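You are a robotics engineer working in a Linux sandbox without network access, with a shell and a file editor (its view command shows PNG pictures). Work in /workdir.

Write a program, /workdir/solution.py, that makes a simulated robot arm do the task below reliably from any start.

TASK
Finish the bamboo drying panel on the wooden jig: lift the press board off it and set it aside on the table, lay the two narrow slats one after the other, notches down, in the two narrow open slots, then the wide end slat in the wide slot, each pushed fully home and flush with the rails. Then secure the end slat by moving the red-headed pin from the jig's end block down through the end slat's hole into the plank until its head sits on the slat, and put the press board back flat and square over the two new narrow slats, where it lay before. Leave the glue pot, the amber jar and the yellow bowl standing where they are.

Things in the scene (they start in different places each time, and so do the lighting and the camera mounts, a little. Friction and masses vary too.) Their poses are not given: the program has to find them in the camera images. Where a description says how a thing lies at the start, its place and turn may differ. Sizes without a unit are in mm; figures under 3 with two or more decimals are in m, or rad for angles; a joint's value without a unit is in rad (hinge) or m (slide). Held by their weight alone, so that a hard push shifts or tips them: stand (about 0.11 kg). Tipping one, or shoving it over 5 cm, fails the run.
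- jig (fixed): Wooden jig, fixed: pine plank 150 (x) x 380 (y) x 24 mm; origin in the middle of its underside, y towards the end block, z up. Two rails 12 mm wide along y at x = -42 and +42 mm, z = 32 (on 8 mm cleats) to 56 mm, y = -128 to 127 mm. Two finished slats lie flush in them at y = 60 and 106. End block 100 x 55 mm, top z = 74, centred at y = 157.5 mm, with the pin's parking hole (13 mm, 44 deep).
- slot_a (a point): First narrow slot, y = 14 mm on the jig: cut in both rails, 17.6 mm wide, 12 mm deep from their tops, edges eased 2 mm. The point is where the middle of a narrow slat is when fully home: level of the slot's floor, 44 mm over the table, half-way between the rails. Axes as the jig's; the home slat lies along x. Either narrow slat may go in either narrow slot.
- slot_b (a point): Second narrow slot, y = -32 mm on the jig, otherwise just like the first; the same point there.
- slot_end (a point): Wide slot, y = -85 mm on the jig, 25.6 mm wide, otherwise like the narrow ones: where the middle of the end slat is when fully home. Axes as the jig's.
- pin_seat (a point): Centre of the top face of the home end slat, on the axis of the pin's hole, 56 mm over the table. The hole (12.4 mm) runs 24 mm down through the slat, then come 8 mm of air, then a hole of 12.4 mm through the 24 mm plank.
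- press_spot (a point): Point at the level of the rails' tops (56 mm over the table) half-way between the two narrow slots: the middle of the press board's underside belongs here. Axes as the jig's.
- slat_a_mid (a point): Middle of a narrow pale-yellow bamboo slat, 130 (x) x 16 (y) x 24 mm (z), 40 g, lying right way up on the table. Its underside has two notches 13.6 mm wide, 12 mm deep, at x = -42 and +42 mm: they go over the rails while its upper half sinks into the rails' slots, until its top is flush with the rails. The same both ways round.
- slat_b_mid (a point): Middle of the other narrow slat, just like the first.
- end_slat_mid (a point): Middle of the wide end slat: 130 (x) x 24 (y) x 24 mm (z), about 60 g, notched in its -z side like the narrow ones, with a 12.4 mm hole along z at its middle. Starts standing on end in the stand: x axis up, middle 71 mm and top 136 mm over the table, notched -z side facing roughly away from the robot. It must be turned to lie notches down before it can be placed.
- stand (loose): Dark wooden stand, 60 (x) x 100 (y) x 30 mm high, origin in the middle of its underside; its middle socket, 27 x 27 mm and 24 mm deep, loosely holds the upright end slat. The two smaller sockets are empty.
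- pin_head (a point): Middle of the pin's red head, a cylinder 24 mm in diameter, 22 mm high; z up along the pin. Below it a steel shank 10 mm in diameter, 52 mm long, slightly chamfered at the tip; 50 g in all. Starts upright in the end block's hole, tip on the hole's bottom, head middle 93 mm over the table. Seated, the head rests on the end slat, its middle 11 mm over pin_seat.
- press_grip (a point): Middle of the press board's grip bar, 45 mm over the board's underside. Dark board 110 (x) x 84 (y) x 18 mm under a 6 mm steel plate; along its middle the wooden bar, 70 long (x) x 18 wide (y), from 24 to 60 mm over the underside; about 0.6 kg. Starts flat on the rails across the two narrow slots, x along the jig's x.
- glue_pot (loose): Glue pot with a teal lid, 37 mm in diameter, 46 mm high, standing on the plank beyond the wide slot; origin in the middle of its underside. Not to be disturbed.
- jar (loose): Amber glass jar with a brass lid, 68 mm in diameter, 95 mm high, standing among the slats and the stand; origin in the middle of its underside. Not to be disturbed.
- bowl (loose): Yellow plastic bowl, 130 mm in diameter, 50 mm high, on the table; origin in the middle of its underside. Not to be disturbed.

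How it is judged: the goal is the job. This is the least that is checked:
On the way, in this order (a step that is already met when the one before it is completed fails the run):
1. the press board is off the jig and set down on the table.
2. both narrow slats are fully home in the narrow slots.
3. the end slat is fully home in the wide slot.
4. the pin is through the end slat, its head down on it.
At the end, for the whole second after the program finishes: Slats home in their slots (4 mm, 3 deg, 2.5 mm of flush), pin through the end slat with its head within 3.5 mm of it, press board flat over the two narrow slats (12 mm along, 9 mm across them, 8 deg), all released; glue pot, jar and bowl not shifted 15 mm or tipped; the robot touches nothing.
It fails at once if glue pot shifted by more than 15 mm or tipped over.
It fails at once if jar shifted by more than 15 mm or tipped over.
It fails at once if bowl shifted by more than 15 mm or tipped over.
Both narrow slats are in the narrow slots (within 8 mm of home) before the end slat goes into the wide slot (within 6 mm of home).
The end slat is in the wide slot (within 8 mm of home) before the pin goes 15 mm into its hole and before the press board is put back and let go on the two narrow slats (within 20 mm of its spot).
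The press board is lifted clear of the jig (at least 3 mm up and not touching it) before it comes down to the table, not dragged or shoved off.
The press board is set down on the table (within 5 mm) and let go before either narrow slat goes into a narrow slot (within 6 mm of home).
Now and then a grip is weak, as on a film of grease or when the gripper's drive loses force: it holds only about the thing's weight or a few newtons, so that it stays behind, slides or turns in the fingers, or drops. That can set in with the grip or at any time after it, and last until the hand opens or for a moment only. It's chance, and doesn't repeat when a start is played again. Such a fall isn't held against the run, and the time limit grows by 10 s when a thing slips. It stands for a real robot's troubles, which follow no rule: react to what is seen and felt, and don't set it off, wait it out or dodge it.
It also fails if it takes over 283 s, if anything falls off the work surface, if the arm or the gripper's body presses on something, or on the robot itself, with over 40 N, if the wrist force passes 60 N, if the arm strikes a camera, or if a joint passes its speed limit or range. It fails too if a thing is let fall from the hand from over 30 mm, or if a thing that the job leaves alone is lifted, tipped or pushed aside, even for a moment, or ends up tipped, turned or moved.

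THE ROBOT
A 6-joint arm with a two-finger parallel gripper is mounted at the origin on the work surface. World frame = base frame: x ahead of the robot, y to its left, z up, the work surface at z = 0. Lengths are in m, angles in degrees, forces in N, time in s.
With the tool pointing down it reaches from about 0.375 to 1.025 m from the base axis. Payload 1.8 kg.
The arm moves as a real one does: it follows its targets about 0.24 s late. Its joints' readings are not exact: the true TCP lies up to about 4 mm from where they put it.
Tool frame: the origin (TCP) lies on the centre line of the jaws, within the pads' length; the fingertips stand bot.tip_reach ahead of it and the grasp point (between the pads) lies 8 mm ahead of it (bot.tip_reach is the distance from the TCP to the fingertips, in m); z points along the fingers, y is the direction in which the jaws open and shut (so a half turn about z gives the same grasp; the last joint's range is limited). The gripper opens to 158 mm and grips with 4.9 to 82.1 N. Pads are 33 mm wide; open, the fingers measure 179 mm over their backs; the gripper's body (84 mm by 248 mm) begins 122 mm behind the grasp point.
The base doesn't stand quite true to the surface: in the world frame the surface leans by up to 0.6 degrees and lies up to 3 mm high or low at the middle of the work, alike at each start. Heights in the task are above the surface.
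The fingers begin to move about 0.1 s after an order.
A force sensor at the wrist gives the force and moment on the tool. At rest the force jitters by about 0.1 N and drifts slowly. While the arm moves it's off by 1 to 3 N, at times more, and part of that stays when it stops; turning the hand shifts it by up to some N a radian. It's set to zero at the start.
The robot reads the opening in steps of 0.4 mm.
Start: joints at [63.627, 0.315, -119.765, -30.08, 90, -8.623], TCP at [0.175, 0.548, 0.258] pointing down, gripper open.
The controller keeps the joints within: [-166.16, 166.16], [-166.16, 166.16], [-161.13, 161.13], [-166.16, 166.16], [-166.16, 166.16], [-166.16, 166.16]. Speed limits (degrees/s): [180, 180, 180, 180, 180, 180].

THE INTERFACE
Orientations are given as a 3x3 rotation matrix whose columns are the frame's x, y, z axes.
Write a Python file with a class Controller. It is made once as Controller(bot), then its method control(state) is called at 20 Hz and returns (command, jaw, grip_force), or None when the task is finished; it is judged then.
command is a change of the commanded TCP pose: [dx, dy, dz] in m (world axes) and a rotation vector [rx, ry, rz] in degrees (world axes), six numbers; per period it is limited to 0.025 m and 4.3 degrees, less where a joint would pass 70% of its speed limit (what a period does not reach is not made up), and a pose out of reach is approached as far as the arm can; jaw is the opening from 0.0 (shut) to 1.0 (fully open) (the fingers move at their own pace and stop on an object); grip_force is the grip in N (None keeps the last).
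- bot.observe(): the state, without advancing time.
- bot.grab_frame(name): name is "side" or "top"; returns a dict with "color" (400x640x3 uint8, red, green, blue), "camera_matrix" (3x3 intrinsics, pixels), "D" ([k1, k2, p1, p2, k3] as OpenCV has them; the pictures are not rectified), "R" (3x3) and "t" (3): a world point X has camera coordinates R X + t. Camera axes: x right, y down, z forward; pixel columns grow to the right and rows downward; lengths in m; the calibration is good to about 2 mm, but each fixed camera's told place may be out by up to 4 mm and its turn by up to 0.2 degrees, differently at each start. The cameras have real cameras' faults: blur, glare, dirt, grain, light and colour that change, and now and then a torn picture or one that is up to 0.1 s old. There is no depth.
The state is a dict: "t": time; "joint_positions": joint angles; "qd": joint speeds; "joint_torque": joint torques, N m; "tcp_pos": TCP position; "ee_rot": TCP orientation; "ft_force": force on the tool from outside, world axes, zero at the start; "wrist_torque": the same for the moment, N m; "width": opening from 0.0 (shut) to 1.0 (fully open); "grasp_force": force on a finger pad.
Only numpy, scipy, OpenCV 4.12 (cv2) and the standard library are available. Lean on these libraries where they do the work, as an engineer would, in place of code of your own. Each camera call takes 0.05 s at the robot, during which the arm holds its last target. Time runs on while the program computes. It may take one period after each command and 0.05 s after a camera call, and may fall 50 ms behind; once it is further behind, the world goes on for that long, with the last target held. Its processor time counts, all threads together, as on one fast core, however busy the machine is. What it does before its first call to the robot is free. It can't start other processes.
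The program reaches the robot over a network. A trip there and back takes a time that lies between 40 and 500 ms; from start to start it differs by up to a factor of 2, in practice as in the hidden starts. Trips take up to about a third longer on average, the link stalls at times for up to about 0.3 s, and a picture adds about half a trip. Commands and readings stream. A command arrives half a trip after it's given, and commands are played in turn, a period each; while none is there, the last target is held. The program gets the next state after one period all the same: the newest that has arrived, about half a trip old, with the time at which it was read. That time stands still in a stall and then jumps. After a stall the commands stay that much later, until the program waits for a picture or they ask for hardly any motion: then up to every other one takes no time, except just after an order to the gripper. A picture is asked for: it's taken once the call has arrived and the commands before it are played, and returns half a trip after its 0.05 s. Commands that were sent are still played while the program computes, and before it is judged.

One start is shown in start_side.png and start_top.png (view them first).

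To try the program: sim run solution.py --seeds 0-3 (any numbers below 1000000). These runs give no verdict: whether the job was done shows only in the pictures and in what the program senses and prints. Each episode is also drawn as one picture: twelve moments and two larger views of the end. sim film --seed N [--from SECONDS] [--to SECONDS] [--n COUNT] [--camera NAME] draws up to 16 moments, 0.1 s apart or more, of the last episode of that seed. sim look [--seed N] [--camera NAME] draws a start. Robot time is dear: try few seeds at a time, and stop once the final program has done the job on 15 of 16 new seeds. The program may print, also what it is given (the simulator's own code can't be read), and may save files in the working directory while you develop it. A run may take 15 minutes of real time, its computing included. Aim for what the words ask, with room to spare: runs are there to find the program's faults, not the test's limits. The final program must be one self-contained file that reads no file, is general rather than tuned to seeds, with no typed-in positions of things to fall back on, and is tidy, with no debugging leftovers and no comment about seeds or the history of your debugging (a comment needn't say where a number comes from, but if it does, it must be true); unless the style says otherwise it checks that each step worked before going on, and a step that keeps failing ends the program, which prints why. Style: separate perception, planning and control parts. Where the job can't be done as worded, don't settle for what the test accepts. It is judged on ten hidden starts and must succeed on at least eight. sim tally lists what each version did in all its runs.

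View /workdir/start_side.png

View /workdir/start_top.png

```bash
cd /workdir; ls -la; sim --help; sim run --help; sim look --help; sim film --help; nproc; python3 -V; python3 -c "import matplotlib"
```

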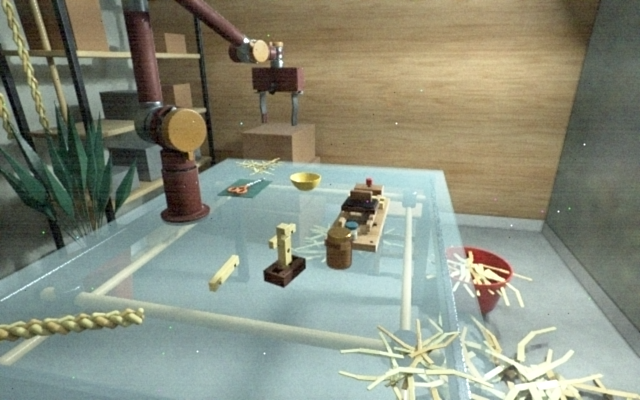

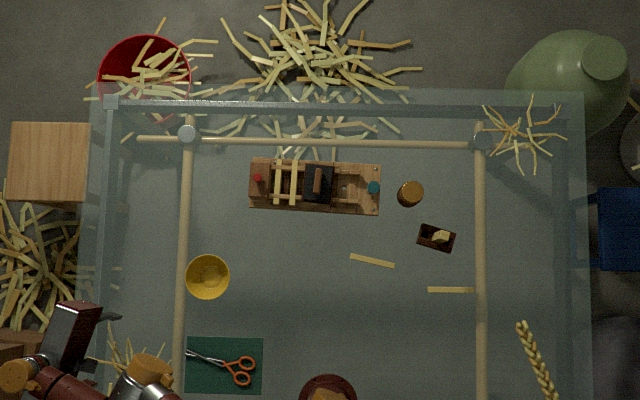

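```text
total 840
drwxr-xr-x  3 agent agent   4096 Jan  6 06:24 .
drwxr-xr-x 23 root  root    4096 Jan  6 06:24 ..
drwxr-xr-x  2 agent agent   4096 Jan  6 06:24 pics
-rw-r--r--  1 agent agent 393016 Jan  1  1970 start_side.png
-rw-r--r--  1 agent agent 453632 Jan  1  1970 start_top.png
usage: sim [-h] {run,look,film,tally} ...

positional arguments:
  {run,look,film,tally}

options:
  -h, --help            show this help message and exit
usage: sim run [-h] [--seeds SEEDS] [--film] program

positional arguments:
  program

options:
  -h, --help     show this help message and exit
  --seeds SEEDS
  --film
usage: sim look [-h] [--seed SEED] [--camera CAMERA]

options:
  -h, --help       show this help message and exit
  --seed SEED
  --camera CAMERA
usage: sim film [-h] [--seed SEED] [--from START] [--to STOP] [--n N]
                [--camera CAMERA]

options:
  -h, --help       show this help message and exit
  --seed SEED
  --from START
  --to STOP
  --n N
  --camera CAMERA
4
Python 3.13.15
Traceback (most recent call last):
  File "<string>", line 1, in <module>
    import matplotlib
ModuleNotFoundError: No module named 'matplotlib'
```

```bash
cd /workdir; for s in 0 1 2 3; do sim look --seed $s; done; ls pics; sim tally; pip list 2>/dev/null
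```

```text
picture: /workdir/pics/look_1.png
picture: /workdir/pics/look_2.png
picture: /workdir/pics/look_3.png
picture: /workdir/pics/look_4.png
look_1.png
look_2.png
look_3.png
look_4.png
no runs yet
```

View /workdir/pics/look_1.png

View /workdir/pics/look_2.png

View /workdir/pics/look_3.png

View /workdir/pics/look_4.png

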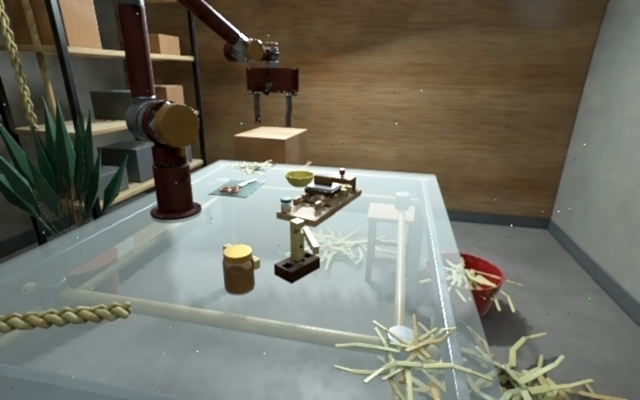

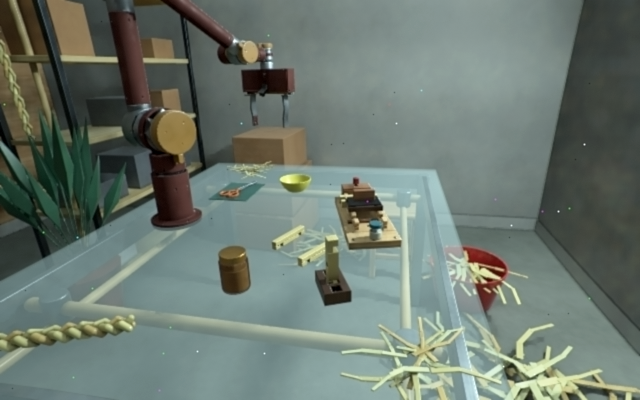

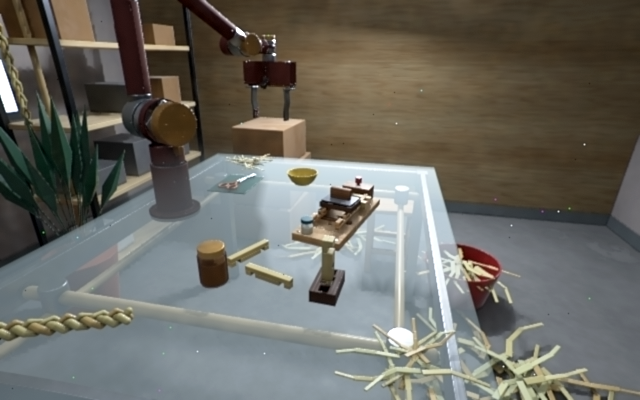

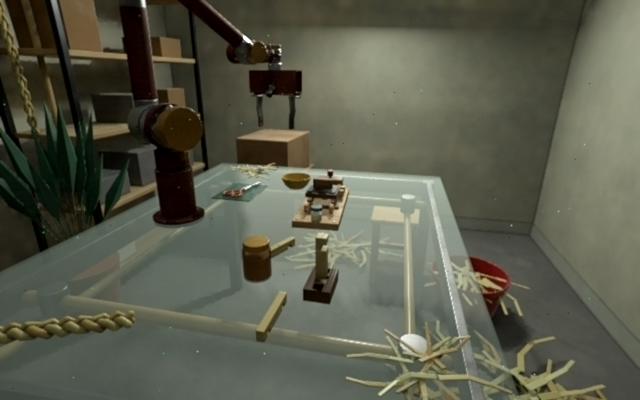

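```bash
cd /workdir; mkdir -p data dev; cat > dev/cap.py <<'E'
import numpy as np, pickle, time, os
class Controller:
    def __init__(s,bot):
        s.bot=bot; s.n=0
    def control(s,st):
        b=s.bot
        print([a for a in dir(b) if not a.startswith('_')], b.tip_reach)
        print(st)
        fr={'top':[],'side':[]}
        for i in range(5):
            for c in fr: fr[c].append(b.grab_frame(c))
        print(b.observe()['t'])
        print({k:v for k,v in fr['top'][0].items() if k!='color'})
        print({k:v for k,v in fr['side'][0].items() if k!='color'})
        n=len([f for f in os.listdir('/workdir/data') if f.startswith('cap')])
        pickle.dump(fr,open('/workdir/data/cap_%d_%d.pkl'%(n,os.getpid()),'wb'))
        return None
E
sim run dev/cap.py --seeds 0-1; ls data pics
```

```text
seed 0: ran (3.93 s)
  peaks (forces smoothed over 0.04 s; joint_speed as a share of its limit): {'wrist_N': 0.1, 'joint_speed': 0.0}
  printed:
    ['MotionError', 'grab_frame', 'observe', 'tip_reach'] 0.019
    {'t': 0.0, 'joint_positions': array([  63.62611023,    0.31602757, -119.77640608,  -29.69907132,
             90.00167799,   -8.62389122]), 'qd': array([-0.13803683, -0.0323867 , -0.00136276, -0.05250065, -0.32160627,
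            0.00341424]), 'joint_torque': array([ 8.59473988e-02, -3.81827294e+01,  3.09244374e+01, -5.54526304e+00,
           -1.40880725e-02,  1.97287955e-02]), 'tcp_pos': array([0.17438931, 0.5458387 , 0.25606637]), 'ee_rot': array([[ 0.30485394,  0.95239415, -0.00307604],
           [ 0.95237496, -0.30486762, -0.00613781],
           [-0.0067834 , -0.00105841, -0.99997643]]), 'ft_force': array([0., 0., 0.]), 'wrist_torque': array([-3.11766288e-05, -4.38665128e-04,  2.65353098e-04]), 'grasp_force': 0.0, 'width': 1.0003293640739803}
    2.5667
    {'camera_matrix': array([[507.        ,   0.        , 324.61111111],
           [  0.        , 507.        , 216.16666667],
           [  0.        ,   0.        ,   1.        ]]), 'D': array([-0.0055,  0.    ,  0.    ,  0.    ,  0.    ]), 'R': array([[-0.00592023, -0.99996779, -0.00541957],
           [-0.99508981,  0.00642665, -0.09876719],
           [ 0.09879884,  0.00480824, -0.99509581]]), 't': array([1.24882400e-03, 5.17713419e-01, 1.43080632e+00])}
    {'camera_matrix': array([[363.35555556,   0.        , 319.5       ],
           [  0.        , 363.35555556, 199.5       ],
           [  0.        ,   0.        ,   1.        ]]), 'D': array([-0.05,  0.06,  0.  ,  0.  ,  0.  ]), 'R': array([[ 0.97709996,  0.21228578,  0.01450576],
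           [ 0.08267294, -0.31593875, -0.94517083],
           [-0.19606339,  0.92472561, -0.32625403]]), 't': array([-0.50450551,  0.04178886,  1.27061279])}
seed 1: ran (3.46 s)
  peaks (forces smoothed over 0.04 s; joint_speed as a share of its limit): {'wrist_N': 0.1, 'joint_speed': 0.0}
  printed:
    ['MotionError', 'grab_frame', 'observe', 'tip_reach'] 0.019
    {'t': 0.0, 'joint_positions': array([  63.62651448,    0.31639804, -119.77696983,  -29.6994737 ,
             90.00179218,   -8.62282197]), 'qd': array([-0.20420957,  0.01426047,  0.01275075, -0.0166574 , -0.13746819,
            0.08690904]), 'joint_torque': array([  0.09663113, -38.24733385,  30.94882143,  -5.53794651,
             0.04035385,   0.04590102]), 'tcp_pos': array([0.17438352, 0.54583731, 0.25605855]), 'ee_rot': array([[ 0.30486496,  0.9523906 , -0.00308191],
           [ 0.95237137, -0.30487869, -0.00614527],
           [-0.0067923 , -0.00106164, -0.99997637]]), 'ft_force': array([0., 0., 0.]), 'wrist_torque': array([0.00508438, 0.00338939, 0.00191585]), 'grasp_force': 0.0, 'width': 1.0003293640739803}
    2.1083
    {'camera_matrix': array([[507.        ,   0.        , 324.61111111],
           [  0.        , 507.        , 216.16666667],
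           [  0.        ,   0.        ,   1.        ]]), 'D': array([-0.0055,  0.    ,  0.    ,  0.    ,  0.    ]), 'R': array([[-0.02015464, -0.99975395, -0.00926494],
           [-0.99413636,  0.02102437, -0.10607014],
           [ 0.10623883,  0.00707281, -0.99431549]]), 't': array([0.02180872, 0.51547938, 1.45098699])}
    {'camera_matrix': array([[363.35555556,   0.        , 319.5       ],
           [  0.        , 363.35555556, 199.5       ],
           [  0.        ,   0.        ,   1.        ]]), 'D': array([-0.05,  0.06,  0.  ,  0.  ,  0.  ]), 'R': array([[ 0.9791727 ,  0.20179049, -0.02239226],
           [ 0.04795579, -0.33704123, -0.94026775],
           [-0.1972842 ,  0.91961068, -0.3396986 ]]), 't': array([-0.50217324,  0.06122876,  1.26379335])}
2 run
data:
cap_0_1122.pkl
cap_1_1121.pkl

pics:
look_1.png
look_2.png
look_3.png
look_4.png
```

```bash
cd /workdir; sim run dev/cap.py --seeds 2-11 | grep ran; cat > dev/show.py <<'E'
import pickle,glob,cv2,numpy as np
fs=sorted(glob.glob('data/cap_*'))
ims=[]
for f in fs:
    fr=pickle.load(open(f,'rb'))
    im=np.median([x['color'] for x in fr['top']],axis=0).astype(np.uint8)[:,:,::-1].copy()
    cv2.putText(im,f,(5,15),0,.5,(255,255,255))
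    ims.append(im)
for k in range(2):
    cv2.imwrite('pics/m%d.png'%k,np.vstack([np.hstack(ims[k*6+i*2:k*6+i*2+2]) for i in range(3)]))
E
python3 dev/show.py
```

View /workdir/pics/m0.png

View /workdir/pics/m1.png

```text
seed 2: ran (3.54 s)
seed 3: ran (3.65 s)
seed 4: ran (4.83 s)
seed 5: ran (3.73 s)
seed 6: ran (4.39 s)
seed 7: ran (4.71 s)
seed 8: ran (4.75 s)
seed 9: ran (3.76 s)
seed 10: ran (3.58 s)
seed 11: ran (3.54 s)
```

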